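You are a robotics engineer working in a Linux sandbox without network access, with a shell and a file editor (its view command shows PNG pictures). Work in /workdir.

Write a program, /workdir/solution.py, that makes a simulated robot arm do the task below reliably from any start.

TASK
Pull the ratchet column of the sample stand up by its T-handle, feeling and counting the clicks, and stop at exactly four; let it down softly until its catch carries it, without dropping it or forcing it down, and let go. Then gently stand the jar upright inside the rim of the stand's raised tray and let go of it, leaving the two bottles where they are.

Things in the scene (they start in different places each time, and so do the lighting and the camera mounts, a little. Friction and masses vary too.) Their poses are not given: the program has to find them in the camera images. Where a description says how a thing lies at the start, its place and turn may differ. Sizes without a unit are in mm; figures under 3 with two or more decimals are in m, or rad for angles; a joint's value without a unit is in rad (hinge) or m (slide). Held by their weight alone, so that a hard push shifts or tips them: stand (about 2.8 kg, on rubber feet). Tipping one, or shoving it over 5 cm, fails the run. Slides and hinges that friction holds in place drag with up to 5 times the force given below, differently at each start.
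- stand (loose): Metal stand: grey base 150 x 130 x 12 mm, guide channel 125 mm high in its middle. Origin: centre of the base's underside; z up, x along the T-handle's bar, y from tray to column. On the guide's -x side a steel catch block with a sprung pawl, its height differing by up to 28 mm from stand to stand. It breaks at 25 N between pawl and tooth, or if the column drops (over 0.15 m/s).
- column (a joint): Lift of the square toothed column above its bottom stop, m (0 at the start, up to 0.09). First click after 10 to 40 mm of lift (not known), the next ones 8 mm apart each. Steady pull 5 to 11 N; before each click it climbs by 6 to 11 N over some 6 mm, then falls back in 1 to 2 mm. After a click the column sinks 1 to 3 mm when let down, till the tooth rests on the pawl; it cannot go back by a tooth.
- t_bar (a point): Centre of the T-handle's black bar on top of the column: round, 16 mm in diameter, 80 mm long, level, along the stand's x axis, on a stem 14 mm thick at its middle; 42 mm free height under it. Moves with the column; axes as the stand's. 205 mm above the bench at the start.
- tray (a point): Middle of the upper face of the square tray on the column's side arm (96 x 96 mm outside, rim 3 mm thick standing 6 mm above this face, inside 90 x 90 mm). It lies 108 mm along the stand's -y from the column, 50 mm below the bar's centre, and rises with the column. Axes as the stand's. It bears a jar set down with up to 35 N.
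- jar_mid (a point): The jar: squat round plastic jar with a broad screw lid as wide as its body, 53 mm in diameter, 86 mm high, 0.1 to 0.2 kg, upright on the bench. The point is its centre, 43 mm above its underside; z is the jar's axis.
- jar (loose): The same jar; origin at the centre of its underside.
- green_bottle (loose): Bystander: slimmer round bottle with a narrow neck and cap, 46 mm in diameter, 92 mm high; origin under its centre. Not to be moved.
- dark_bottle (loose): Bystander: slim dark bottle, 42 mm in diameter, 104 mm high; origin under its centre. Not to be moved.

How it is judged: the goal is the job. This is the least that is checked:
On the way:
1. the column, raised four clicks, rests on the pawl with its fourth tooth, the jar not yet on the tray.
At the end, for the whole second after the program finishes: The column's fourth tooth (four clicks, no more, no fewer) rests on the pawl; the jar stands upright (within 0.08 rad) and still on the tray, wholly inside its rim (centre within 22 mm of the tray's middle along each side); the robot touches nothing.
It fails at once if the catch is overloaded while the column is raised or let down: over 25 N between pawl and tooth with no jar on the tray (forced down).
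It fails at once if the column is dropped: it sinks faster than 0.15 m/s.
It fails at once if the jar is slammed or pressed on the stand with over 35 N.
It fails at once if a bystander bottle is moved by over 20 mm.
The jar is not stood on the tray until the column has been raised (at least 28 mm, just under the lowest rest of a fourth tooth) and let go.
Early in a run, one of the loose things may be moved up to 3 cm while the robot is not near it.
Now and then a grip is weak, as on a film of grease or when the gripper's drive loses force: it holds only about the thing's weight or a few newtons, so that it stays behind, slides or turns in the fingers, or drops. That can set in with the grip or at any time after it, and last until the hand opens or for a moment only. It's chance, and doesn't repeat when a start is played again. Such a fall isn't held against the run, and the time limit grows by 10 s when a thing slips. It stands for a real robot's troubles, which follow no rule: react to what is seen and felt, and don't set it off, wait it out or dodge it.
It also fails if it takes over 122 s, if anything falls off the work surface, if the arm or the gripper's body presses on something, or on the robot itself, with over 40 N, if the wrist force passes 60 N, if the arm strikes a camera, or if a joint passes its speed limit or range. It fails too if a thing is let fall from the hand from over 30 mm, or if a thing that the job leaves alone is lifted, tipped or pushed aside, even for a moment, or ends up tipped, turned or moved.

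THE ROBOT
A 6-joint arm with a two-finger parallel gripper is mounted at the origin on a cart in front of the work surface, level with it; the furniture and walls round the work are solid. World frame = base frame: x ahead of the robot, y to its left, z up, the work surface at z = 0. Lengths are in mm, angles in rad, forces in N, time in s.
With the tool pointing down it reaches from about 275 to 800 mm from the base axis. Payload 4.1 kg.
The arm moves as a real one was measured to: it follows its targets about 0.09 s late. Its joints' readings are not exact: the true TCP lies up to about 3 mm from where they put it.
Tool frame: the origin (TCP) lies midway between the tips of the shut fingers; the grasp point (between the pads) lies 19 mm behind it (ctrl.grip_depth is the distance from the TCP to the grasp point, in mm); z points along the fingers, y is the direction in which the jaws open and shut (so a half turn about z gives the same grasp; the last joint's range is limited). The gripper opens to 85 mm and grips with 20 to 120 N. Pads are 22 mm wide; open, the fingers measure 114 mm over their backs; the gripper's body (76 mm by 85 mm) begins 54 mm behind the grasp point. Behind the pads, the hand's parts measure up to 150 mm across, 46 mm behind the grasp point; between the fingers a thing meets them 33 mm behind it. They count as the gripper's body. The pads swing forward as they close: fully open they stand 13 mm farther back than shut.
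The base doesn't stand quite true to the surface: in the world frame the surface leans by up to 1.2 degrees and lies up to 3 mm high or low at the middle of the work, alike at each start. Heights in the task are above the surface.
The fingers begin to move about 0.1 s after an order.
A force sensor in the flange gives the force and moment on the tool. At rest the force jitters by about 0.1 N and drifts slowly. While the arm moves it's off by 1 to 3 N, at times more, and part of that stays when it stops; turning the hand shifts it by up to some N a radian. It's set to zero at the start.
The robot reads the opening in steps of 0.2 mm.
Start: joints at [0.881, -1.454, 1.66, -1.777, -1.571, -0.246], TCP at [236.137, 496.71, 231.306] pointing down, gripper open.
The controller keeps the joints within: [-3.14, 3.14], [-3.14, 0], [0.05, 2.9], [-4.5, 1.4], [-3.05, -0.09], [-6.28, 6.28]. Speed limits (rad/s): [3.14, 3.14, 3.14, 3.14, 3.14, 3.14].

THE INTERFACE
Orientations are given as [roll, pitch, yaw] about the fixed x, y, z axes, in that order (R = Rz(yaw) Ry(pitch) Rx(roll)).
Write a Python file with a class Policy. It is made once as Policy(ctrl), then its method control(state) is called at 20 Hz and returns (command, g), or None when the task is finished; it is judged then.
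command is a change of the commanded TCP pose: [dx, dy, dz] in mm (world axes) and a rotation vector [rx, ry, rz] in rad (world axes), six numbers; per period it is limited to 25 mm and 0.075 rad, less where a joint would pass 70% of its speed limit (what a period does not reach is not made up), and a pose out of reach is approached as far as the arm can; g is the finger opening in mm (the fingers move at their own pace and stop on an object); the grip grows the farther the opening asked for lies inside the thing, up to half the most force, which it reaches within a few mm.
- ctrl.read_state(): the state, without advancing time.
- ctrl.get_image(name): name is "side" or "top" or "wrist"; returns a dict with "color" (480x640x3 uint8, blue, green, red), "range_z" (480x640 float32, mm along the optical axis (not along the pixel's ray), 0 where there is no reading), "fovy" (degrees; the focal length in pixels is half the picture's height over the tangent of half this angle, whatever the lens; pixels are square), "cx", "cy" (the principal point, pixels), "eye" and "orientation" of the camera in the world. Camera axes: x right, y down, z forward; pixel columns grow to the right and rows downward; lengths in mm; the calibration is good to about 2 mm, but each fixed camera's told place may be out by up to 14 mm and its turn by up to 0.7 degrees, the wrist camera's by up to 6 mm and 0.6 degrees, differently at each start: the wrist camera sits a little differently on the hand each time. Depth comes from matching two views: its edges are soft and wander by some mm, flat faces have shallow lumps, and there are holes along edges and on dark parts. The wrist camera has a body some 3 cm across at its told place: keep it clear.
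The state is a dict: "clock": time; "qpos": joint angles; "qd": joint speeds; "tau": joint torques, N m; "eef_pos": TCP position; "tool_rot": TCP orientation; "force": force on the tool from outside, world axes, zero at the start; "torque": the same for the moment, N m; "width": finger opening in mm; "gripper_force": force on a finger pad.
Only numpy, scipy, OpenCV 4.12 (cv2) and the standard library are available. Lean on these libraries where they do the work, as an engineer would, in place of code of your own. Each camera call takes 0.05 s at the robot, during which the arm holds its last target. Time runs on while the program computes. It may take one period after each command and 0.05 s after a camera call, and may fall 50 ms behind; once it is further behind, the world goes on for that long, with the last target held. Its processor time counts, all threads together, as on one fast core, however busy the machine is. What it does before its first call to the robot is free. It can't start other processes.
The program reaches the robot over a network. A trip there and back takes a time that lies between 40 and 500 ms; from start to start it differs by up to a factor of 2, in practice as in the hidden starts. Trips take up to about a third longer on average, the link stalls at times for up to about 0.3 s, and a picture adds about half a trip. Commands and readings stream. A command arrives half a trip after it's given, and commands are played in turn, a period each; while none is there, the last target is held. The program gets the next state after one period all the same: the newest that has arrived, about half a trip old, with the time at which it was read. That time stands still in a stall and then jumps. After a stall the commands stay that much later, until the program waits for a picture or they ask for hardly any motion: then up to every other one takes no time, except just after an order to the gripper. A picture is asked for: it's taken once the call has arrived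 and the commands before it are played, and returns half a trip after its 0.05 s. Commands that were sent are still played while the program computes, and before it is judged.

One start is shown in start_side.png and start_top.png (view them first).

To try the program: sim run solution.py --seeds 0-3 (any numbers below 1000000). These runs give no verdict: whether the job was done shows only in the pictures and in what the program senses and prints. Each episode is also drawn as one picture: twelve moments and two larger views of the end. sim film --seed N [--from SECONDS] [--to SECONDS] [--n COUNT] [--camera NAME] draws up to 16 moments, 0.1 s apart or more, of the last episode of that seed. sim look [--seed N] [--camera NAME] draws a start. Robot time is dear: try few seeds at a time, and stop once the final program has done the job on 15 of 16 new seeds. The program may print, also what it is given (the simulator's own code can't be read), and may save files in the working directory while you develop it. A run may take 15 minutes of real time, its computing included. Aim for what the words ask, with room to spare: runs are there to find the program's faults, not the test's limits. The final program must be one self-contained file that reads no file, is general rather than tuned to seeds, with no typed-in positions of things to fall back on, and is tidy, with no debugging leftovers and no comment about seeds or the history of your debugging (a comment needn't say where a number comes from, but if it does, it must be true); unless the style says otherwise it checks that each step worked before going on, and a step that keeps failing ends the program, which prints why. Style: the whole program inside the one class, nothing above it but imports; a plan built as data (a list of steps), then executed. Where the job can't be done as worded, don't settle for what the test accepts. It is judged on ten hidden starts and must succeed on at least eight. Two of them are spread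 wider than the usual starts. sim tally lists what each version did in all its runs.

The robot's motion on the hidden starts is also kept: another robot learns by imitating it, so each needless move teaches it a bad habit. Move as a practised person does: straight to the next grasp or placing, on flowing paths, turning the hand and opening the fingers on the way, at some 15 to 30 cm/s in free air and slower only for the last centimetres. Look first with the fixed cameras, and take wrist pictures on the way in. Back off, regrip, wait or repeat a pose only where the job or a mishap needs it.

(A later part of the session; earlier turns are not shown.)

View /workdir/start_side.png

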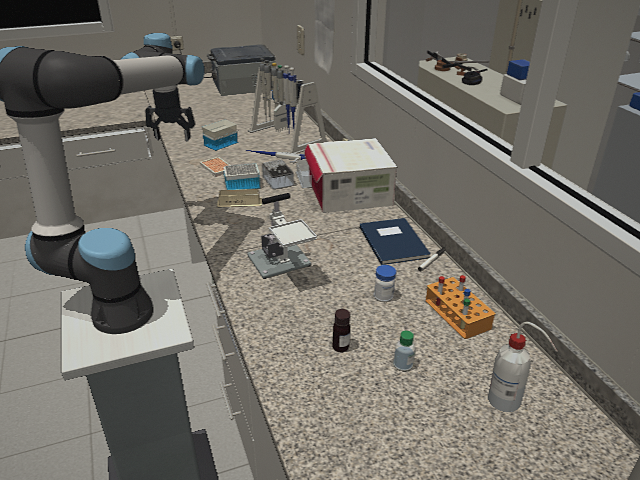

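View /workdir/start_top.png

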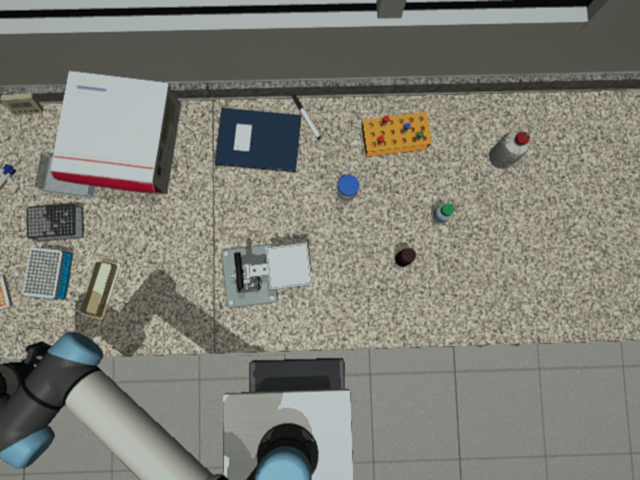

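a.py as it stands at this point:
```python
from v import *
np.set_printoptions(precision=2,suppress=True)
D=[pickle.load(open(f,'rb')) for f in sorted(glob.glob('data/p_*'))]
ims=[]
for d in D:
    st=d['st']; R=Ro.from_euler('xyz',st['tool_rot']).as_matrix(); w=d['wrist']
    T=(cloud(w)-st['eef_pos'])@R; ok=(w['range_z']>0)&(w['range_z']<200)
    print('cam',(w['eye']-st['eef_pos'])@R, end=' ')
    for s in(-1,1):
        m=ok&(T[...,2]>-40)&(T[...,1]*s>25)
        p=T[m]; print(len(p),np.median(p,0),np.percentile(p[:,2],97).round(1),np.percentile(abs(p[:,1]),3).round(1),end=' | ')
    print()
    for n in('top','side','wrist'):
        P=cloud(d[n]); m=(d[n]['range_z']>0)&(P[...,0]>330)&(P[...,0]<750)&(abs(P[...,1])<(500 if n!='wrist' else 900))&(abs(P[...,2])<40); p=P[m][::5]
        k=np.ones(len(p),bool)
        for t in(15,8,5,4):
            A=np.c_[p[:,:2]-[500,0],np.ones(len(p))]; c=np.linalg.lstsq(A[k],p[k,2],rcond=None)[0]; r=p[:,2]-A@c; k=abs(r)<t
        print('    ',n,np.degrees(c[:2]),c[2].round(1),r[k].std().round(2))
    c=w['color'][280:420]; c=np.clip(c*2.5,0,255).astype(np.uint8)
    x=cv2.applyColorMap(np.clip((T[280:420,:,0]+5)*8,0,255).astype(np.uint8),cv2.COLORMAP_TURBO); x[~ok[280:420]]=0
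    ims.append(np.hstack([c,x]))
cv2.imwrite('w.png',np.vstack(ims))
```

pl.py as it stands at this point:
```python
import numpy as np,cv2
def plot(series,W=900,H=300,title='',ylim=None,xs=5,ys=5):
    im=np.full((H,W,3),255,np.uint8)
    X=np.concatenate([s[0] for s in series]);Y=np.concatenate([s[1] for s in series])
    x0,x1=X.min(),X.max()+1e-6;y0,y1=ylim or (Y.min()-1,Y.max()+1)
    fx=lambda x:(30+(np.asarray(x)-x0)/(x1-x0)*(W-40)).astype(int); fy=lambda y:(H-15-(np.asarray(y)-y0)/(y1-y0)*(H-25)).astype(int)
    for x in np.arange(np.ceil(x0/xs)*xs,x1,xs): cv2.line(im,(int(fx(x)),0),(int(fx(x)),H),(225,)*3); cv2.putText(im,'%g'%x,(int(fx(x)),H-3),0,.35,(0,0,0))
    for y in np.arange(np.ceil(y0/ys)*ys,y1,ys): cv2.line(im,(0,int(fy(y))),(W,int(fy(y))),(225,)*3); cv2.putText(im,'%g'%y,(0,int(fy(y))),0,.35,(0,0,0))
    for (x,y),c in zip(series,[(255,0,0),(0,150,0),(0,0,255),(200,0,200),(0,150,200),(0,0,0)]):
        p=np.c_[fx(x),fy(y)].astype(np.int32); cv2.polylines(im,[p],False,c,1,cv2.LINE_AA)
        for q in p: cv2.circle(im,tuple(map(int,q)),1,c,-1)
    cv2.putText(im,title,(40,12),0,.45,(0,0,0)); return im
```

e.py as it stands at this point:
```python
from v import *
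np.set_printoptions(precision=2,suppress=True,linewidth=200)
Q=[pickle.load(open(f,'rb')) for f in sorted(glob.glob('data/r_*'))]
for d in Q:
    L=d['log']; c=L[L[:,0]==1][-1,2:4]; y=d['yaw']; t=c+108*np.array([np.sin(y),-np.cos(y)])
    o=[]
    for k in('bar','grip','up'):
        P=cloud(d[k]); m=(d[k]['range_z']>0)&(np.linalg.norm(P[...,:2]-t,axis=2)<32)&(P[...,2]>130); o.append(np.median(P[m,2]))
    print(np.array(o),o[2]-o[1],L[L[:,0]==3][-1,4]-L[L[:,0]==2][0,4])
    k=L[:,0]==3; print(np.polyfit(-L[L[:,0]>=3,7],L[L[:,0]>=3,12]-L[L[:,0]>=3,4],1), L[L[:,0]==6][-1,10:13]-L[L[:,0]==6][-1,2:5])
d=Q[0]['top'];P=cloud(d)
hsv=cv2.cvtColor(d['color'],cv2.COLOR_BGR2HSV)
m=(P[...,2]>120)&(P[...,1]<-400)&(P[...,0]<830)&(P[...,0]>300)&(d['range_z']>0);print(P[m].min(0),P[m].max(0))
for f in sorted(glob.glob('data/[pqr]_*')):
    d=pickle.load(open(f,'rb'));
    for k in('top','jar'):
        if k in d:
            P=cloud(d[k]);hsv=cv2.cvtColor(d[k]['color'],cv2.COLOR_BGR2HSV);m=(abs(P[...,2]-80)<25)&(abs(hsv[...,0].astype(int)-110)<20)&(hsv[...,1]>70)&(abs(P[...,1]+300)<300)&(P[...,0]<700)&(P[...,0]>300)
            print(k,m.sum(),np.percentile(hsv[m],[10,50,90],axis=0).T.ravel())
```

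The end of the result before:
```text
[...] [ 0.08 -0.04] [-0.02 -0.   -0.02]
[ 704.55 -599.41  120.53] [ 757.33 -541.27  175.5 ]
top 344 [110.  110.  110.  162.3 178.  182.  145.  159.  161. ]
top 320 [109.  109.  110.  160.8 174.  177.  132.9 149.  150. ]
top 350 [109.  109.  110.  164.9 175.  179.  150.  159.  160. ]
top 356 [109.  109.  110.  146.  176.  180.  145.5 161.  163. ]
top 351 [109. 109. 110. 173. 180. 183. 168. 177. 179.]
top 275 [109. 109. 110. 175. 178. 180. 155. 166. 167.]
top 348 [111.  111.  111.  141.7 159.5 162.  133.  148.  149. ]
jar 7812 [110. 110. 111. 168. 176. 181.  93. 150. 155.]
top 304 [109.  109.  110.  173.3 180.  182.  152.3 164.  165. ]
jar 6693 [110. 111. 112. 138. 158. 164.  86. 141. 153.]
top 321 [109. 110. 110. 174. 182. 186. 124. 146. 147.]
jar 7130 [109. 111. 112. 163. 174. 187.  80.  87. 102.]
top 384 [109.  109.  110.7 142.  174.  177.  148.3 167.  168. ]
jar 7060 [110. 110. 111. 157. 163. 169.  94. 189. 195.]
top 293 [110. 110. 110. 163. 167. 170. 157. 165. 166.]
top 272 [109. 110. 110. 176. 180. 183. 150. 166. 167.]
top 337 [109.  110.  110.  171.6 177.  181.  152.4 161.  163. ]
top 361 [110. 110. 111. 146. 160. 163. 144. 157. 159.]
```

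```bash
cd /workdir; cat > solution.py <<'E'
import cv2
import numpy as np
from scipy import ndimage
from scipy.interpolate import BSpline
from scipy.optimize import least_squares
from scipy.spatial.transform import Rotation


class Policy:
    """Raises the ratchet column by four clicks, then stands the jar on its tray.

    The job is a list of steps (see __init__). Each step is a generator that yields one
    command per period and raises StepFailed if its own check does not pass.
    Units: mm, rad, N, s.
    """

    class StepFailed(Exception):
        """A step did not have the effect it should have."""

    DT = 0.05
    MAX_FAILURES = 4
    UP = np.array([0.0, 0.0, 1.0])

    # The things.
    BAR_HEIGHT, BAR_RADIUS = 205.0, 8.0
    TRAY_HEIGHT, TRAY_REACH, TRAY_RIM = 155.0, 108.0, 6.0
    JAR_HEIGHT, JAR_RADIUS, BOTTLE_HEIGHT = 86.0, 26.5, 104.0
    CLICKS, PITCH = 4, 8.0
    RAMP = 6.5              # lift over which the pawl resists before each click
    SINK = 1.3              # usual way down from a click to the tooth's rest
    LAST_FIRST_CLICK = 40.0

    # The hand.
    OPEN = 85.0
    PAD_CORNER = np.array([11.0, 0.0, -20.6])   # midway between the open pads' tips, camera side
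    BAR_DEPTH, JAR_DEPTH = 26.0, 41.0           # TCP below the bar's axis, below the jar's top
    BAR_READY, BAR_GRIP = 34.0, 11.0            # finger openings
    JAR_READY, JAR_GRIP = 74.0, 44.0
    # Fingers, knuckles and camera: tool x from, to; half width in y; height above the TCP.
    HAND_BOXES = ((-18, 18, 58, 0), (-38, 38, 76, 55), (30, 95, 25, 100))

    # The motion.
    SPEED, ACCEL, TURN_RATE = 280.0, 750.0, 1.1
    PULL_SPEED = 10.0
    FORCE_STEP = 3.5        # a change of pull that is more than sensor error

    def __init__(self, ctrl):
        cv2.setNumThreads(1)
        self.pixels = np.mgrid[:480, :640].astype(np.float32)
        self.ctrl = ctrl
        self.state = ctrl.read_state()
        self.pos = np.array(self.state["eef_pos"], float)
        self.rot = Rotation.from_euler("xyz", self.state["tool_rot"])
        self.yaw = float(self.state["tool_rot"][2])
        self.opening = self.OPEN
        self.camera_error = np.zeros(3)     # of the wrist camera, in its own axes
        self.lift = 0.0                     # of the column
        self.first_click = None             # lift at the first click, once felt
        self.steady_pull = None
        self.clicks = 0
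        # name, step, step to go back to if it fails
        self.plan = [
            ("calibrate", self.calibrate, "calibrate"),
            ("survey", self.survey, "survey"),
            ("find bar", self.find_bar, "survey"),
            ("grip bar", self.grip_bar, "find bar"),
            ("pull", self.pull, None),
            ("let down", self.let_down, "let down"),
            ("release bar", self.release_bar, "grip bar"),
            ("find jar", self.find_jar, "look for jar"),
            ("grip jar", self.grip_jar, "find jar"),
            ("carry jar", self.carry_jar, "look for jar"),
            ("set jar down", self.set_jar_down, "look for jar"),
            ("release jar", self.release_jar, "look for jar"),
            ("done", None, None),
            ("look for jar", self.look_for_jar, "look for jar"),
        ]
        self.commands = self.execute()

    def control(self, state):
        self.state = state
        return next(self.commands, None)

    def execute(self):
        names = [name for name, _, _ in self.plan]
        failures = dict.fromkeys(names, 0)
        index = 0
        while names[index] != "done":
            name, step, fallback = self.plan[index]
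            try:
                following = yield from step()
                index = names.index(following) if following else index + 1
            except self.StepFailed as reason:
                failures[name] += 1
                print(f"{self.state['clock']:.1f} s, {name}: {reason}")
                if fallback is None or failures[name] >= self.MAX_FAILURES:
                    print(f"Giving up: '{name}' cannot be done.")
                    return
                index = names.index(fallback)
        print("Done: the column rests on its fourth tooth and the jar stands on the tray.")

    def require(self, condition, complaint):
        if not condition:
            raise self.StepFailed(complaint)

    # ---------------------------------------------------------------- steps: looking

    def calibrate(self):
        """Measures the wrist camera's mounting error on the open finger pads."""
        yield self.command()
        image = self.ctrl.get_image("wrist")
        near = (image["range_z"] > 0) & (image["range_z"] < 200)
        points = self.rot.inv().apply(self.cloud(image)[near] - self.pos)
        corners = []
        for side in (-1, 1):
            pad = points[(abs(points[:, 2] + 22) < 23) & (abs(side * points[:, 1] - 45) < 15)]
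            root = pad[pad[:, 2] < -28]
            self.require(len(root) > 200, "a finger pad is not in view")
            inner = root[abs(root[:, 0] - np.percentile(root[:, 0], 85) + 12) < 6]
            y = np.median(inner[side * inner[:, 1] < np.median(side * root[:, 1]) + 2, 1])
            front = pad[abs(side * (pad[:, 1] - y) - 4) < 2.5]
            x = np.median(front[front[:, 2] < -28, 0])
            corners.append([x, y, np.percentile(front[abs(front[:, 0] - x) < 1.5, 2], 99)])
        gap = corners[1][1] - corners[0][1]
        self.require(abs(gap - self.state["width"]) < 3, "the pads seem the wrong way apart")
        error = self.rot.apply(np.mean(corners, axis=0) - self.PAD_CORNER)
        self.camera_error = Rotation.from_euler("xyz", image["orientation"]).inv().apply(error)

    def survey(self):
        """Finds the stand and the jar roughly, with the top camera."""
        points, heights, colour = self.look("top")
        level = ndimage.binary_closing(abs(heights - self.TRAY_HEIGHT) < 15)
        high = points[abs(heights - self.BAR_HEIGHT) < 20]
        stands = []
        for patch in self.patches(level, 17):
            centre, sides, _ = cv2.minAreaRect(points[patch & np.isfinite(heights)][:, :2])
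            bar = high[abs(np.linalg.norm(high[:, :2] - centre, axis=1) - self.TRAY_REACH) < 25]
            if 70 < min(sides) and max(sides) < 125 and len(bar) > 20:
                stands.append((abs(np.mean(sides) - 96), centre, np.median(bar[:, :2], axis=0)))
        self.require(stands, "the stand is not in view")
        _, tray, bar = min(stands, key=lambda stand: stand[0])
        self.bar = np.r_[bar, self.BAR_HEIGHT]
        self.stand_yaw = np.arctan2(tray[0] - bar[0], bar[1] - tray[1])
        self.top_normal = self.normal
        self.sight_jar(points, heights, colour)
        yield self.command()

    def find_bar(self):
        """Goes above the T-handle and fits a cylinder to its bar in a wrist picture."""
        yaw = self.nearest_grasp_yaw(self.stand_yaw)
        hover = self.bar + 65 * self.UP - 10 * self.heading(yaw)
        self.opening = self.OPEN
        rise = np.r_[(2 * self.pos[:2] + hover[:2]) / 3, hover[2] + 10]
        yield from self.move([rise, hover], yaw)
        points, heights, _ = self.look("wrist")
        level = abs(heights - self.BAR_HEIGHT - self.lift - 3) < 11
        level &= np.linalg.norm(points[..., :2] - self.bar[:2], axis=2) < 110
        patches = self.patches(ndimage.binary_closing(level, iterations=3), 9)
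        self.require(patches, "the bar is not in view")
        bar = points[patches[0] & level]
        centre, sides, _ = cv2.minAreaRect(bar[:, :2])
        self.require(65 < max(sides) < 100 and min(sides) < 28, "what is seen is not the bar")
        bar = bar[::5].astype(float)

        def off_cylinder(guess):
            across = (bar[:, :2] - centre) @ self.heading(guess[1] + np.pi / 2)[:2] - guess[0]
            return np.hypot(across, bar[:, 2] - guess[2]) - self.BAR_RADIUS

        start = [0, self.stand_yaw, np.median(bar[:, 2]) - self.BAR_RADIUS]
        shift, self.stand_yaw, z = least_squares(off_cylinder, start, loss="soft_l1", f_scale=0.5).x
        self.bar = np.r_[centre, z] + shift * self.heading(self.stand_yaw + np.pi / 2)
        self.column_axis = (self.normal + self.top_normal) / 2
        self.tray_bottom = self.tray_level(points) - self.lift

    def find_jar(self):
        """Goes above the jar and finds its lid, and room for the hand, in a wrist picture."""
        self.opening = self.OPEN
        hover = self.jar_top + 95 * self.UP - 12 * self.heading(self.jar_yaw)
        yield from self.move(self.route_over_stand(hover), self.jar_yaw, turn_after=35)
        self.sight_jar(*self.look("wrist"))

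    def look_for_jar(self):
        """After a mishap: looks for the jar anew, the hand drawn back from the top camera's view."""
        self.opening = self.OPEN
        aside = np.r_[self.bar[:2] * 300 / np.linalg.norm(self.bar[:2]), self.bar[2] + 110]
        yield from self.move([np.r_[self.pos[:2], aside[2]], aside])
        self.sight_jar(*self.look("top"))
        return "find jar"

    # ---------------------------------------------------------------- steps: the column

    def grip_bar(self):
        grasp = self.bar - self.BAR_DEPTH * self.UP
        above = np.r_[grasp[:2], min(self.pos[2], self.bar[2] + 30)]
        self.opening = self.BAR_READY
        yield from self.move([above, (above + grasp) / 2, grasp], self.nearest_grasp_yaw(self.stand_yaw))
        yield from self.close_on(2 * self.BAR_RADIUS, self.BAR_GRIP)

    def pull(self):
        """Pulls until the fourth click is felt, or the grip is felt to slip.

        Readings come late, so the stop is aimed from the clicks felt before it.
        """
        start, lift_before = self.state["eef_pos"][2] - self.lift, self.lift
        samples, clock, stuck = [], None, 0
        self.slipped = True
        while True:
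            if self.state["clock"] != clock:
                clock = self.state["clock"]
                self.lift = self.state["eef_pos"][2] - start
                if self.lift > lift_before + 0.8:
                    samples.append((self.lift, -self.force()[2]))
                self.require(-self.force()[2] < 35, "the column is jammed")
                if not self.holding(2 * self.BAR_RADIUS) or not self.count_clicks(samples):
                    return
            if self.clicks >= self.CLICKS:
                self.slipped = False
                return
            if self.first_click is None:
                goal = self.LAST_FIRST_CLICK + 3
            else:
                goal = self.first_click + (self.CLICKS - 1) * self.PITCH + 3
            step = np.clip(goal - (self.pos[2] - start), 0, self.PULL_SPEED * self.DT)
            stuck = stuck + 1 if step < 0.01 else 0
            if stuck > 70:
                return
            creep = 0.06 if stuck > 25 else 0
            yield self.command(self.pos + (step + creep) * self.column_axis + self.give_way())

    def count_clicks(self, samples):
        """Updates the count from (lift, pull) samples; False if they show a slipping grip.

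        The pull is high while the pawl rides up a tooth and falls at the click. Clicks are
        numbered by their lift, so one hidden by a gap in the readings is not lost.
        """
        if len(samples) < 3:
            return True
        lifts, pulls = np.transpose(samples)
        lift = lifts[-1]
        if self.first_click is None:
            self.steady_pull = np.median(pulls[:max(2, len(pulls) - 3)][-16:])
        high = pulls > self.steady_pull + self.FORCE_STEP
        if max(pulls[-2:]) < max(2.0, self.steady_pull - self.FORCE_STEP):
            return False
        if self.first_click is None:
            if high[-2:].all():
                rise = np.flatnonzero(~high)[-1]
                self.first_click = lifts[rise:rise + 2].mean() + self.RAMP
                self.click_doubt = 1.3 + (lifts[rise + 1] - lifts[rise]) / 2
            return True
        if not high[-1] and high[-2]:
            click, doubt = lifts[-2:].mean(), (lift - lifts[-2]) / 2
            before = round((click - self.first_click) / self.PITCH)
            error = click - self.first_click - before * self.PITCH
            if before < 0 or abs(error) > self.click_doubt + doubt:
                return False
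            if doubt < 0.6:
                self.first_click += error
                self.click_doubt = 1.0
            self.clicks = before + 1
        if not high[-1]:
            low_from = lifts[np.flatnonzero(high)[-1] + 1] if high.any() else lifts[0]
            phase = (lift - self.first_click + 2) % self.PITCH - 2
            if lift - low_from > 3.2 and not high[-2] and phase > 3.2:
                return False
        passed = int((lift - self.first_click - self.click_doubt) // self.PITCH) + 1
        self.clicks = max(self.clicks, passed)
        return True

    def let_down(self):
        """Lowers the column until the catch (or, before any click, the bottom stop) has it."""
        if self.slipped:
            self.measure_lift()
            if not self.holding(2 * self.BAR_RADIUS, firmly=False):
                return
            if self.first_click is None or self.lift < self.first_click - 3:
                yield from self.move([self.pos - max(0, self.lift - 2) * self.column_axis], speed=15)
        if not (yield from self.feel_down(self.column_axis, 11, -1.5, 2.5, 0.5)):
            self.slipped, before = True, self.lift
            self.measure_lift()
            self.require(self.lift > before - 1, "the catch has not taken the column")

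    def release_bar(self):
        """Lets go, and checks on which tooth the column has stayed."""
        self.opening = self.BAR_READY if self.slipped else self.OPEN
        yield from self.wait_for(lambda: self.state["width"] > 24, "the fingers do not open")
        self.measure_lift()
        if self.slipped:
            if self.first_click is None and self.lift > 5:
                self.first_click, self.click_doubt = self.lift + self.SINK, 2.0
            if self.lift > 5:
                self.clicks = round((self.lift + self.SINK - self.first_click) / self.PITCH) + 1
                self.first_click = self.lift + self.SINK - (self.clicks - 1) * self.PITCH
            else:
                self.clicks = 0
            self.click_doubt = 2.0
            self.require(self.clicks >= self.CLICKS, f"the grip slipped, {self.clicks} clicks hold")
        if self.clicks > self.CLICKS or self.lift < 28:
            print(f"Giving up: the column rests at {self.lift:.0f} mm, not on its fourth tooth.")
            return "done"

    # ---------------------------------------------------------------- steps: the jar

    def grip_jar(self):
        grasp = self.jar_top - self.JAR_DEPTH * self.UP
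        above = self.jar_top + 45 * self.UP
        self.opening = self.JAR_READY
        yield from self.move([above, self.jar_top + 5 * self.UP, grasp], self.jar_yaw, turn_within=0.6)
        yield from self.close_on(2 * self.JAR_RADIUS, self.JAR_GRIP)

    def carry_jar(self):
        """Lifts the jar clear of the bottles, brings it over the tray and checks how it hangs."""
        hang = self.JAR_HEIGHT - self.JAR_DEPTH
        tray = self.tray_centre()
        hover = tray + (hang + 28) * self.UP
        away = np.r_[self.pos[:2] - tray[:2], 0]
        distance = np.linalg.norm(away)
        clear = self.pos + (self.BOTTLE_HEIGHT + 10) * self.UP
        entry = hover + away * min(1, 150 / distance) + 18 * self.UP
        for command in self.move([(self.pos + clear) / 2, clear, clear + 45 * self.UP, entry, hover + 12 * self.UP, hover]):
            self.require(self.holding(2 * self.JAR_RADIUS, firmly=False), "the jar has slipped out")
            yield command
        points, _, colour = self.look("wrist")
        lid, tilt = self.find_lid(points, self.blue(colour) & (abs(points[..., 2] - self.pos[2] - 25) < 35))
        self.jar_foot = lid - self.JAR_HEIGHT * self.UP - self.pos

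    def set_jar_down(self):
        rest = self.tray_centre() - self.jar_foot
        self.zero_force = np.array(self.state["force"])
        yield from self.move([np.r_[rest[:2], (self.pos[2] + rest[2]) / 2], rest + 2.5 * self.UP], speed=80)
        touched = yield from self.feel_down(self.UP, 9, -4.0, 4.0, 0.8)
        self.require(touched, "the tray was not felt")

    def release_jar(self):
        """Lets go, draws the hand back and checks that the jar stands inside the rim."""
        self.opening = self.OPEN
        yield from self.wait_for(lambda: self.state["width"] > 62, "the fingers do not open")
        yield from self.move([self.pos + 75 * self.UP])
        points, _, colour = self.look("wrist")
        top = self.tray_centre() + self.JAR_HEIGHT * self.UP
        lid, tilt = self.find_lid(points, self.blue(colour) & (abs(points[..., 2] - top[2]) < 15))
        offset = Rotation.from_euler("z", -self.stand_yaw).apply(lid - top)
        self.require(max(abs(offset[:2])) < 19 and abs(offset[2]) < 4 and tilt < 0.08,
                     "the jar does not stand inside the rim")

    # ---------------------------------------------------------------- seeing

    def cloud(self, image):
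        """World point of every pixel; NaN where there is no reading."""
        depth = np.where(image["range_z"] > 0, image["range_z"], np.float32("nan"))
        scale = depth * np.float32(np.tan(np.radians(image["fovy"]) / 2) / 240)
        rows, columns = self.pixels
        local = cv2.merge([(columns - np.float32(image["cx"])) * scale,
                           (rows - np.float32(image["cy"])) * scale, depth])
        turn = Rotation.from_euler("xyz", image["orientation"]).as_matrix()
        return cv2.transform(local, np.c_[turn, image["eye"]])

    def look(self, camera):
        """Takes a picture: world points, their heights above the bench, and colours."""
        image = dict(self.ctrl.get_image(camera))
        if camera == "wrist":
            turn = Rotation.from_euler("xyz", image["orientation"])
            image["eye"] = image["eye"] - turn.apply(self.camera_error)
        points = self.cloud(image)
        bench = points[::7, ::7].reshape(-1, 3).astype(float)
        bench = bench[(abs(bench[:, 2]) < 40) & (np.linalg.norm(bench[:, :2], axis=1) > 300)]
        self.require(len(bench) > 100, "the bench is not in view")
        slope = self.fit_plane(bench, (15, 8, 5, 4))
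        self.normal = np.r_[-slope[:2], 1]
        heights = cv2.transform(points, np.r_[self.normal, -slope[2]][None])
        return points, heights, image["color"]

    @staticmethod
    def fit_plane(points, tolerances):
        """(a, b, c) of z = a x + b y + c, outliers dropped at ever tighter tolerances."""
        terms = np.c_[points[:, :2], np.ones(len(points))]
        plane = np.array([0, 0, np.median(points[:, 2])])
        for tolerance in tolerances:
            near = abs(points[:, 2] - terms @ plane) < tolerance
            plane = np.linalg.lstsq(terms[near], points[near, 2], rcond=None)[0]
        return plane

    @staticmethod
    def patches(mask, least_width):
        """Masks of the few largest connected parts that are at least so many pixels wide."""
        kernel = np.ones((least_width, least_width), np.uint8)
        opened = cv2.morphologyEx(mask.astype(np.uint8), cv2.MORPH_OPEN, kernel)
        _, labels, stats, _ = cv2.connectedComponentsWithStats(opened)
        return [labels == label + 1 for label in np.argsort(-stats[1:, cv2.CC_STAT_AREA])[:8]]

    @staticmethod
    def blue(colour):
        return cv2.inRange(cv2.cvtColor(colour, cv2.COLOR_BGR2HSV), (100, 100, 35), (122, 255, 255)) > 0

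    def find_lid(self, points, mask):
        """Centre and tilt of the top of the jar's lid among the masked points."""
        for patch in self.patches(ndimage.binary_closing(mask), 5):
            lid = points[patch & mask].astype(float)
            plane = self.fit_plane(lid, (6, 3, 2))
            face = lid[abs(lid[:, 2] - lid[:, :2] @ plane[:2] - plane[2]) < 2.5]
            centre, radius = cv2.minEnclosingCircle(face[:, :2].astype(np.float32))
            if abs(radius - self.JAR_RADIUS) < 6:
                tilt = np.linalg.norm(plane[:2] + self.normal[:2])
                return np.r_[centre, plane[:2] @ centre + plane[2]], tilt
        raise self.StepFailed("the jar's lid is not in view")

    def sight_jar(self, points, heights, colour):
        """Finds the jar standing on the bench, and the turn of the hand that has room there."""
        self.jar_top, _ = self.find_lid(points, self.blue(colour) & (abs(heights - self.JAR_HEIGHT) < 15))
        others = points[::2, ::2][heights[::2, ::2] > 30] - self.jar_top
        reach = np.linalg.norm(others[:, :2], axis=1)
        own_hand = others[:, 2] > max(self.pos[2] - self.jar_top[2] - 10, 0)
        others = others[(reach > self.JAR_RADIUS + 12) & (reach < 150) & ~own_hand]
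        others = others[::1 + len(others) // 600]
        preferred = self.yaw if self.clicks else self.nearest_grasp_yaw(self.stand_yaw)
        turns = np.linspace(-np.pi / 2, np.pi / 2, 37)
        scores = [min(self.clearance(others, preferred + turn), 22) - 3 * abs(turn) for turn in turns]
        self.jar_yaw = preferred + turns[np.argmax(scores)]

    def clearance(self, others, yaw):
        """Least gap between the hand on the jar and points given from the lid's centre."""
        x, y = others @ self.heading(yaw), abs(others @ self.heading(yaw + np.pi / 2))
        z = others[:, 2] + self.JAR_DEPTH
        gaps = [np.linalg.norm(np.maximum([back - x, x - front, y - half, bottom - z], 0), axis=0)
                for back, front, half, bottom in self.HAND_BOXES]
        return np.min(gaps, initial=np.inf)

    def tray_centre(self):
        centre = self.bar - self.TRAY_REACH * self.heading(self.stand_yaw + np.pi / 2)
        return np.r_[centre[:2], self.tray_bottom + self.lift]

    def tray_level(self, points):
        centre = self.bar - self.TRAY_REACH * self.heading(self.stand_yaw + np.pi / 2)
        points = points[::2, ::2]
        face = points[(np.linalg.norm(points[..., :2] - centre[:2], axis=2) < 34)
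                      & (abs(points[..., 2] - self.TRAY_HEIGHT - 45) < 65)]
        self.require(len(face) > 200, "the tray is not in view")
        return float(np.median(face[:, 2]))

    def measure_lift(self):
        """Reads the column's lift off the tray, whatever the bar has done between the pads."""
        self.lift = self.tray_level(self.look("wrist")[0]) - self.tray_bottom
        z = self.tray_bottom + self.lift + self.BAR_HEIGHT - self.TRAY_HEIGHT
        self.bar = self.bar + (z - self.bar[2]) * self.column_axis

    # ---------------------------------------------------------------- feeling

    def force(self):
        return self.state["force"] - self.zero_force

    def holding(self, size, firmly=True):
        if firmly and self.state["gripper_force"] < 15:
            return False
        return abs(self.state["width"] - size + 1) < 3

    def give_way(self):
        """A small sideways step that eases any side load on the column."""
        load = self.force()[:2]
        return np.r_[0.008 * np.clip(load - np.clip(load, -1, 1), -8, 8), 0]

    def close_on(self, size, opening):
        """Closes the fingers gently; the force just before they touch becomes the new zero."""
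        self.zero_force = np.array(self.state["force"])
        for _ in range(50):
            self.opening = max(opening, self.opening - 3)
            yield self.command()
            if self.state["width"] > size + 4:
                self.zero_force += 0.5 * self.force()
            if self.opening == opening and self.holding(size):
                return
        self.opening = self.OPEN
        yield from self.wait_for(lambda: self.state["width"] > 75, "the fingers do not open")
        raise self.StepFailed("the fingers have no firm hold")

    def feel_down(self, axis, way, load, speed, lead):
        """Sinks until the hand bears less than load; returns whether that came within way.

        The target is never more than lead below the last position read, which bounds the
        push however late the readings are.
        """
        floor = self.pos[2] - way
        for _ in range(int(4 * way / speed / self.DT)):
            if -self.force()[2] < load:
                return True
            if self.state["eef_pos"][2] < floor + 0.5:
                break
            target = max(floor, self.state["eef_pos"][2] - lead)
            step = np.clip(self.pos[2] - target, 0, speed * self.DT)
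            yield self.command(self.pos - step * axis)
        return False

    def wait_for(self, condition, complaint):
        for _ in range(50):
            yield self.command()
            if condition():
                return
        raise self.StepFailed(complaint)

    # ---------------------------------------------------------------- moving

    @staticmethod
    def heading(yaw):
        return np.array([np.cos(yaw), np.sin(yaw), 0])

    def nearest_grasp_yaw(self, yaw):
        """Of the two turns that give the same grasp, the one with the camera farther out."""
        return (yaw + np.pi / 2) % np.pi - np.pi / 2

    def route_over_stand(self, goal):
        """Control points that lead up off the bar and past the tray to a goal beyond."""
        beyond = np.r_[goal[:2] - self.bar[:2], 0]
        past = self.bar + beyond * min(1, 260 / np.linalg.norm(beyond)) + 30 * self.UP
        if np.linalg.norm(self.pos[:2] - self.bar[:2]) < 30:
            return [self.pos + 25 * self.UP, self.pos + 60 * self.UP, past, goal]
        if self.pos[2] > self.bar[2]:
            return [np.r_[goal[:2], self.pos[2]], goal]
        return [np.r_[self.pos[:2], goal[2]], goal]

    def command(self, pos=None, yaw=None):
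        """The command that takes the target to pos and yaw, the hand pointing down."""
        pos = self.pos if pos is None else pos
        self.yaw = self.yaw if yaw is None else yaw
        rot = Rotation.from_euler("xyz", [np.pi, 0, self.yaw])
        change = np.r_[pos - self.pos, (rot * self.rot.inv()).as_rotvec()]
        self.pos, self.rot = pos, rot
        return change, self.opening

    def move(self, controls, yaw=None, speed=SPEED, turn_after=0.0, turn_within=1.0):
        """Follows a spline from the target to the last control point, turning on the way.

        The turn starts after turn_after mm and ends at the share turn_within of the way.
        """
        controls = np.vstack([self.pos, *controls])
        degree = min(2, len(controls) - 1)
        knots = np.r_[[0] * degree, np.linspace(0, 1, len(controls) - degree + 1), [1] * degree]
        path = BSpline(knots, controls, degree)(np.linspace(0, 1, 150))
        steps = np.linalg.norm(np.diff(path, axis=0), axis=1) + 1e-9
        way = np.r_[0, np.cumsum(steps)]
        turn_after = min(turn_after, way[-1] / 3)
        share = np.clip((way - turn_after) / (turn_within * way[-1] - turn_after), 0, 1)
        yaws = self.yaw + (0 if yaw is None else yaw - self.yaw) * share ** 2 * (3 - 2 * share)

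        bend = np.linalg.norm(np.diff(np.diff(path, axis=0) / steps[:, None], axis=0), axis=1)
        speeds = np.minimum(speed, np.sqrt(self.ACCEL * steps[1:] / (bend + 1e-9)))
        speeds = np.minimum(speeds, self.TURN_RATE * steps[1:] / (abs(np.diff(yaws))[1:] + 1e-12))
        speeds = np.r_[0, speeds, 0]
        gain = 2 * self.ACCEL * way
        rising = np.minimum.accumulate(speeds ** 2 - gain) + gain
        falling = np.minimum.accumulate((speeds ** 2 + 0.6 * gain)[::-1])[::-1] - 0.6 * gain
        speeds = np.sqrt(np.maximum(np.minimum(rising, falling), 0))
        times = np.r_[0, np.cumsum(2 * steps / (speeds[1:] + speeds[:-1] + 1e-9))]
        for time in np.linspace(0, times[-1], int(times[-1] / self.DT) + 2)[1:]:
            pos = np.array([np.interp(time, times, axis) for axis in path.T])
            yield self.command(pos, np.interp(time, times, yaws))
E
cat > dev_tail.py <<'E'


_P = Policy
class Policy(_P):
    def __init__(s, ctrl):
        super().__init__(ctrl)
        import time
        s.log=[]; s.cur='-'; s.id=time.time_ns(); s.ev=[]
        def wrap(n,f):
            def g():
                s.cur=n; t=s.state['clock']
                try:
                    r=yield from f()
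                finally:
                    s.ev.append('%s %.1f'%(n,s.state['clock']))
                if n in('pull','release bar'): print(n,'t',round(s.state['clock'],1),'first',s.first_click and round(s.first_click,1),'clicks',s.clicks,'lift',round(s.lift,1),'steady',s.steady_pull and round(s.steady_pull,1),'slip',s.slipped,'gf',round(s.state['gripper_force']))
                if n=='carry jar': print('foot',s.jar_foot.round(1),'jar',s.jar_top.round(),'yaw',round(s.jar_yaw,2),'bar',s.bar.round(),round(s.stand_yaw,2))
                if n=='set jar down': print('contact err',round(s.state['eef_pos'][2]+s.jar_foot[2]-s.tray_centre()[2],1))
                return r
            return g
        s.plan=[(n,f and wrap(n,f),b) for n,f,b in s.plan]
    def find_lid(s,p,m):
        r=super().find_lid(p,m)
        if s.cur=='release jar': print('final',(r[0]-s.tray_centre()).round(1),'tilt',round(r[1],3))
        if s.cur=='carry jar': print('tilt in hand',round(r[1],3))
        return r
    def control(s,t):
        r=super().control(t)
        s.log.append((s.cur,[t['clock'],*t['eef_pos'],*t['force'],t['width'],t['gripper_force'],*s.pos,s.yaw,s.opening]))
        if r is None:
            import pickle
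            print(s.id%10**9,' | '.join(s.ev)); pickle.dump(s.log,open('/workdir/data/l_%d.pkl'%(s.id%10**9),'wb'))
        return r
E
cat > run.sh <<'E'
cat solution.py dev_tail.py $2 > dev.py; sim run dev.py --seeds $1 | grep -v '^  printed'
E
cat > g.py <<'E'
import sys,pickle,numpy as np,cv2; from pl import plot
rows=[]
for i in sys.argv[1:]:
    l=pickle.load(open('data/l_%s.pkl'%i,'rb')); n=np.array([a for a,b in l]); L=np.array([b for a,b in l]); t=L[:,0]
    rows.append(plot([(t,-L[:,6]),(t,L[:,4]),(t,L[:,5]),(t,L[:,8]/5),(t,L[:,7]/5),(t,L[:,3]/10-10)],1800,350,title=i,xs=1))
cv2.imwrite('w.png',np.vstack(rows))
E
bash run.sh 10-13
```

```text
seed 10: stopped at 1.07 s: the program stopped with an error, or used up its computing time (1.07 s)
  peaks (forces smoothed over 0.04 s; joint_speed as a share of its limit): {'wrist_N': 0.02, 'joint_speed': 0.0}
    Traceback (most recent call last):
      File "/workdir/dev.py", line 582, in control
        r=super().control(t)
      File "/workdir/dev.py", line 82, in control
        return next(self.commands, None)
      File "/workdir/dev.py", line 91, in execute
        following = yield from step()
                    ^^^^^^^^^^^^^^^^^
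      File "/workdir/dev.py", line 567, in g
        r=yield from f()
          ^^^^^^^^^^^^^^
      File "/workdir/dev.py", line 136, in survey
        centre, sides, _ = cv2.minAreaRect(points[patch & np.isfinite(heights)][:, :2])
                           ~~~~~~~~~~~~~~~^^^^^^^^^^^^^^^^^^^^^^^^^^^^^^^^^^^^^^^^^^^^^
    cv2.error: OpenCV(4.12.0) /io/opencv/modules/imgproc/src/convhull.cpp:143: error: (-215:Assertion failed) total >= 0 && (depth == CV_32F || depth == CV_32S) in function 'convexHull'
seed 11: stopped at 1.08 s: the program stopped with an error, or used up its computing time (1.08 s)
  peaks (forces smoothed over 0.04 s; joint_speed as a share of its limit): {'wrist_N': 0.02, 'joint_speed': 0.0}
    Traceback (most recent call last):
      File "/workdir/dev.py", line 582, in control
        r=super().control(t)
      File "/workdir/dev.py", line 82, in control
        return next(self.commands, None)
      File "/workdir/dev.py", line 91, in execute
        following = yield from step()
                    ^^^^^^^^^^^^^^^^^
      File "/workdir/dev.py", line 567, in g
        r=yield from f()
          ^^^^^^^^^^^^^^
      File "/workdir/dev.py", line 136, in survey
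        centre, sides, _ = cv2.minAreaRect(points[patch & np.isfinite(heights)][:, :2])
                           ~~~~~~~~~~~~~~~^^^^^^^^^^^^^^^^^^^^^^^^^^^^^^^^^^^^^^^^^^^^^
    cv2.error: OpenCV(4.12.0) /io/opencv/modules/imgproc/src/convhull.cpp:143: error: (-215:Assertion failed) total >= 0 && (depth == CV_32F || depth == CV_32S) in function 'convexHull'
seed 12: stopped at 1.01 s: the program stopped with an error, or used up its computing time (1.01 s)
  peaks (forces smoothed over 0.04 s; joint_speed as a share of its limit): {'wrist_N': 0.01, 'joint_speed': 0.0}
    Traceback (most recent call last):
      File "/workdir/dev.py", line 582, in control
        r=super().control(t)
      File "/workdir/dev.py", line 82, in control
        return next(self.commands, None)
      File "/workdir/dev.py", line 91, in execute
        following = yield from step()
                    ^^^^^^^^^^^^^^^^^
      File "/workdir/dev.py", line 567, in g
        r=yield from f()
          ^^^^^^^^^^^^^^
      File "/workdir/dev.py", line 136, in survey
        centre, sides, _ = cv2.minAreaRect(points[patch & np.isfinite(heights)][:, :2])
                           ~~~~~~~~~~~~~~~^^^^^^^^^^^^^^^^^^^^^^^^^^^^^^^^^^^^^^^^^^^^^
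    cv2.error: OpenCV(4.12.0) /io/opencv/modules/imgproc/src/convhull.cpp:143: error: (-215:Assertion failed) total >= 0 && (depth == CV_32F || depth == CV_32S) in function 'convexHull'
seed 13: stopped at 0.76 s: the program stopped with an error, or used up its computing time (0.76 s)
  peaks (forces smoothed over 0.04 s; joint_speed as a share of its limit): {'wrist_N': 0.02, 'joint_speed': 0.0}
    Traceback (most recent call last):
      File "/workdir/dev.py", line 582, in control
        r=super().control(t)
      File "/workdir/dev.py", line 82, in control
        return next(self.commands, None)
      File "/workdir/dev.py", line 91, in execute
        following = yield from step()
                    ^^^^^^^^^^^^^^^^^
      File "/workdir/dev.py", line 567, in g
        r=yield from f()
          ^^^^^^^^^^^^^^
      File "/workdir/dev.py", line 136, in survey
        centre, sides, _ = cv2.minAreaRect(points[patch & np.isfinite(heights)][:, :2])
                           ~~~~~~~~~~~~~~~^^^^^^^^^^^^^^^^^^^^^^^^^^^^^^^^^^^^^^^^^^^^^
    cv2.error: OpenCV(4.12.0) /io/opencv/modules/imgproc/src/convhull.cpp:143: error: (-215:Assertion failed) total >= 0 && (depth == CV_32F || depth == CV_32S) in function 'convexHull'
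seed 10 drawn, picture: /workdir/pics/film_18_10.png
seed 11 drawn, picture: /workdir/pics/film_18_11.png
seed 12 drawn, picture: /workdir/pics/film_18_12.png
seed 13 drawn, picture: /workdir/pics/film_18_13.png
4 run
```

```bash
cd /workdir; sed -i 's|depth = np.where(image\["range_z"\] > 0, image\["range_z"\], np.float32("nan"))|depth = np.where(image["range_z"] > 0, image["range_z"], np.nan).astype(np.float32)|' solution.py
cat > off.py <<'E'
import pickle,glob,time,numpy as np
from solution import Policy
np.set_printoptions(precision=2,suppress=True,linewidth=200)
P0=pickle.load(open(sorted(glob.glob('data/p_*'))[0],'rb'))
class C:
    def __init__(s,d): s.d=d; s.w='wrist'
    def read_state(s): return s.d.get('st',P0['st'])
    def get_image(s,n): return s.d[s.w if n=='wrist' else n]
for f in sorted(glob.glob('data/[pqr]_*')):
    d=pickle.load(open(f,'rb')); c=C(d); p=Policy(c); o=[]
    def T(g):
        t=time.process_time(); list(g); o.append(round(time.process_time()-t,3))
    if 'wrist' in d: T(p.calibrate())
    T(p.survey()); s=[p.camera_error,p.bar.copy(),round(p.stand_yaw,2),p.jar_top.copy(),round(p.jar_yaw,2)]
    if 'bar' in d: c.w='bar'; T(p.find_bar()); s+=[p.bar,round(p.stand_yaw,2),p.tray_bottom]
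    if 'jar' in d: c.w='jar'; T(p.find_jar()); s+=[p.jar_top,round(p.jar_yaw,2)]
    print(d['top']['range_z'].dtype,*s,o)
E
python3 off.py
```

```text
Traceback (most recent call last):
  File "/workdir/off.py", line 14, in <module>
    T(p.survey()); s=[p.camera_error,p.bar.copy(),round(p.stand_yaw,2),p.jar_top.copy(),round(p.jar_yaw,2)]
    ~^^^^^^^^^^^^
  File "/workdir/off.py", line 12, in T
    t=time.process_time(); list(g); o.append(round(time.process_time()-t,3))
                           ~~~~^^^
  File "/workdir/solution.py", line 136, in survey
    centre, sides, _ = cv2.minAreaRect(points[patch & np.isfinite(heights)][:, :2])
                       ~~~~~~~~~~~~~~~^^^^^^^^^^^^^^^^^^^^^^^^^^^^^^^^^^^^^^^^^^^^^
cv2.error: OpenCV(4.12.0) /io/opencv/modules/imgproc/src/convhull.cpp:143: error: (-215:Assertion failed) total >= 0 && (depth == CV_32F || depth == CV_32S) in function 'convexHull'
```

```bash
cd /workdir; python3 - <<'E'
import cv2,numpy as np
a=np.random.rand(4,5,3).astype(np.float32)
print(cv2.transform(a,np.random.rand(3,4)).dtype,cv2.transform(a,np.random.rand(1,4)).shape)
b=a[a[...,0]>0][:,:2]
try: print(cv2.minAreaRect(b))
except Exception as e: print(e)
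import pickle,glob
d=pickle.load(open(sorted(glob.glob('data/p_*'))[0],'rb'));print({k:type(v) for k,v in d['top'].items()},d['top']['range_z'].dtype)
x=np.ones(3,np.float32); print((x*np.float32(2)).dtype)
from solution import Policy
class C:
    def read_state(s): return d['st']
    def get_image(s,n): return d[n]
p=Policy(C()); P,H,c=p.look('top'); print(P.dtype,P.shape,H.shape,p.normal,np.nanpercentile(H,[10,50,90]))
from scipy import ndimage
print([(m.sum(),(m&np.isfinite(H)).sum()) for m in p.patches(ndimage.binary_closing(abs(H-155)<15),17)])
E
```

```text
float32 (4, 5)
OpenCV(4.12.0) /io/opencv/modules/imgproc/src/convhull.cpp:143: error: (-215:Assertion failed) total >= 0 && (depth == CV_32F || depth == CV_32S) in function 'convexHull'

{'color': <class 'numpy.ndarray'>, 'range_z': <class 'numpy.ndarray'>, 'fovy': <class 'float'>, 'cx': <class 'float'>, 'cy': <class 'float'>, 'eye': <class 'numpy.ndarray'>, 'orientation': <class 'numpy.ndarray'>} float32
float32
float32 (480, 640, 3) (480, 640) [0.01219631 0.00964005 1.        ] [-817.15713501    1.70231152  310.20964661]
[(np.int64(10174), np.int64(10144)), (np.int64(1427), np.int64(1422))]
```

```bash
cd /workdir; sed -i 's|np.nan).astype(np.float32)|np.float32("nan"))|; s|minAreaRect(points\[patch & np.isfinite(heights)\]\[:, :2\])|minAreaRect(points[patch \& np.isfinite(heights)][:, :2].copy())|; s|minAreaRect(bar\[:, :2\])|minAreaRect(bar[:, :2].copy())|' solution.py; python3 off.py
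```

```text
float32 [-0.91 -0.4  -2.66] [480.77 132.51 205.  ] 0.09 [ 539.92 -215.53   90.64] 0.09 [0.029, 0.082]
float32 [-5.21  1.95 -0.  ] [530.27 116.7  205.  ] 0.38 [ 559.08 -158.86   79.3 ] 1.26 [0.024, 0.065]
float32 [ 0.9   2.92 -0.7 ] [589.3  125.96 205.  ] -0.36 [ 516.09 -268.46   80.49] -0.36 [0.02, 0.065]
float32 [-0.37  3.22  1.59] [559.16 170.6  205.  ] -0.3 [ 614.52 -242.2    84.96] -0.39 [0.024, 0.066]
float32 [-1.11 -2.83  3.95] [565.74 219.66 205.  ] -0.28 [ 440.9  -405.28   71.35] -1.16 [0.023, 0.067]
float32 [ 0.28 -5.29  1.84] [608.3   18.72 205.  ] -0.11 [ 587.87 -322.16   70.48] -1.15 [0.036, 0.14]
float32 [0. 0. 0.] [427.37 169.25 205.  ] -0.05 [ 517.07 -459.71   91.19] -1.19 [429.69 177.06 209.61] -0.08 159.418701171875 [ 519.51 -457.11   90.66] -0.08 [0.072, 0.089, 0.073]
float32 [0. 0. 0.] [479.89  54.56 205.  ] 0.26 [ 604.98 -190.71   79.59] 0.26 [456.87  69.5  207.4 ] 0.2 157.8238525390625 [ 596.3  -196.55   87.45] 0.2 [0.073, 0.084, 0.064]
float32 [0. 0. 0.] [544.59 150.61 205.  ] -0.14 [ 592.89 -198.84   81.62] -0.14 [547.94 152.26 206.03] -0.18 156.8003692626953 [ 618.21 -188.05   86.64] -0.18 [0.071, 0.069, 0.062]
float32 [0. 0. 0.] [488.94 176.32 205.  ] 0.21 [ 401.88 -495.51   87.87] 1.78 [502.48 194.54 206.39] 0.21 157.09732055664062 [ 404.43 -485.03   90.06] 0.21 [0.07, 0.07, 0.057]
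Traceback (most recent call last):
  File "/workdir/off.py", line 14, in <module>
    T(p.survey()); s=[p.camera_error,p.bar.copy(),round(p.stand_yaw,2),p.jar_top.copy(),round(p.jar_yaw,2)]
    ~^^^^^^^^^^^^
  File "/workdir/off.py", line 12, in T
    t=time.process_time(); list(g); o.append(round(time.process_time()-t,3))
                           ~~~~^^^
  File "/workdir/solution.py", line 145, in survey
    self.sight_jar(points, heights, colour)
    ~~~~~~~~~~~~~~^^^^^^^^^^^^^^^^^^^^^^^^^
  File "/workdir/solution.py", line 409, in sight_jar
    self.jar_top, _ = self.find_lid(points, self.blue(colour) & (abs(heights - self.JAR_HEIGHT) < 15))
                      ~~~~~~~~~~~~~^^^^^^^^^^^^^^^^^^^^^^^^^^^^^^^^^^^^^^^^^^^^^^^^^^^^^^^^^^^^^^^^^^^
  File "/workdir/solution.py", line 405, in find_lid
    raise self.StepFailed("the jar's lid is not in view")
solution.Policy.StepFailed: the jar's lid is not in view
```

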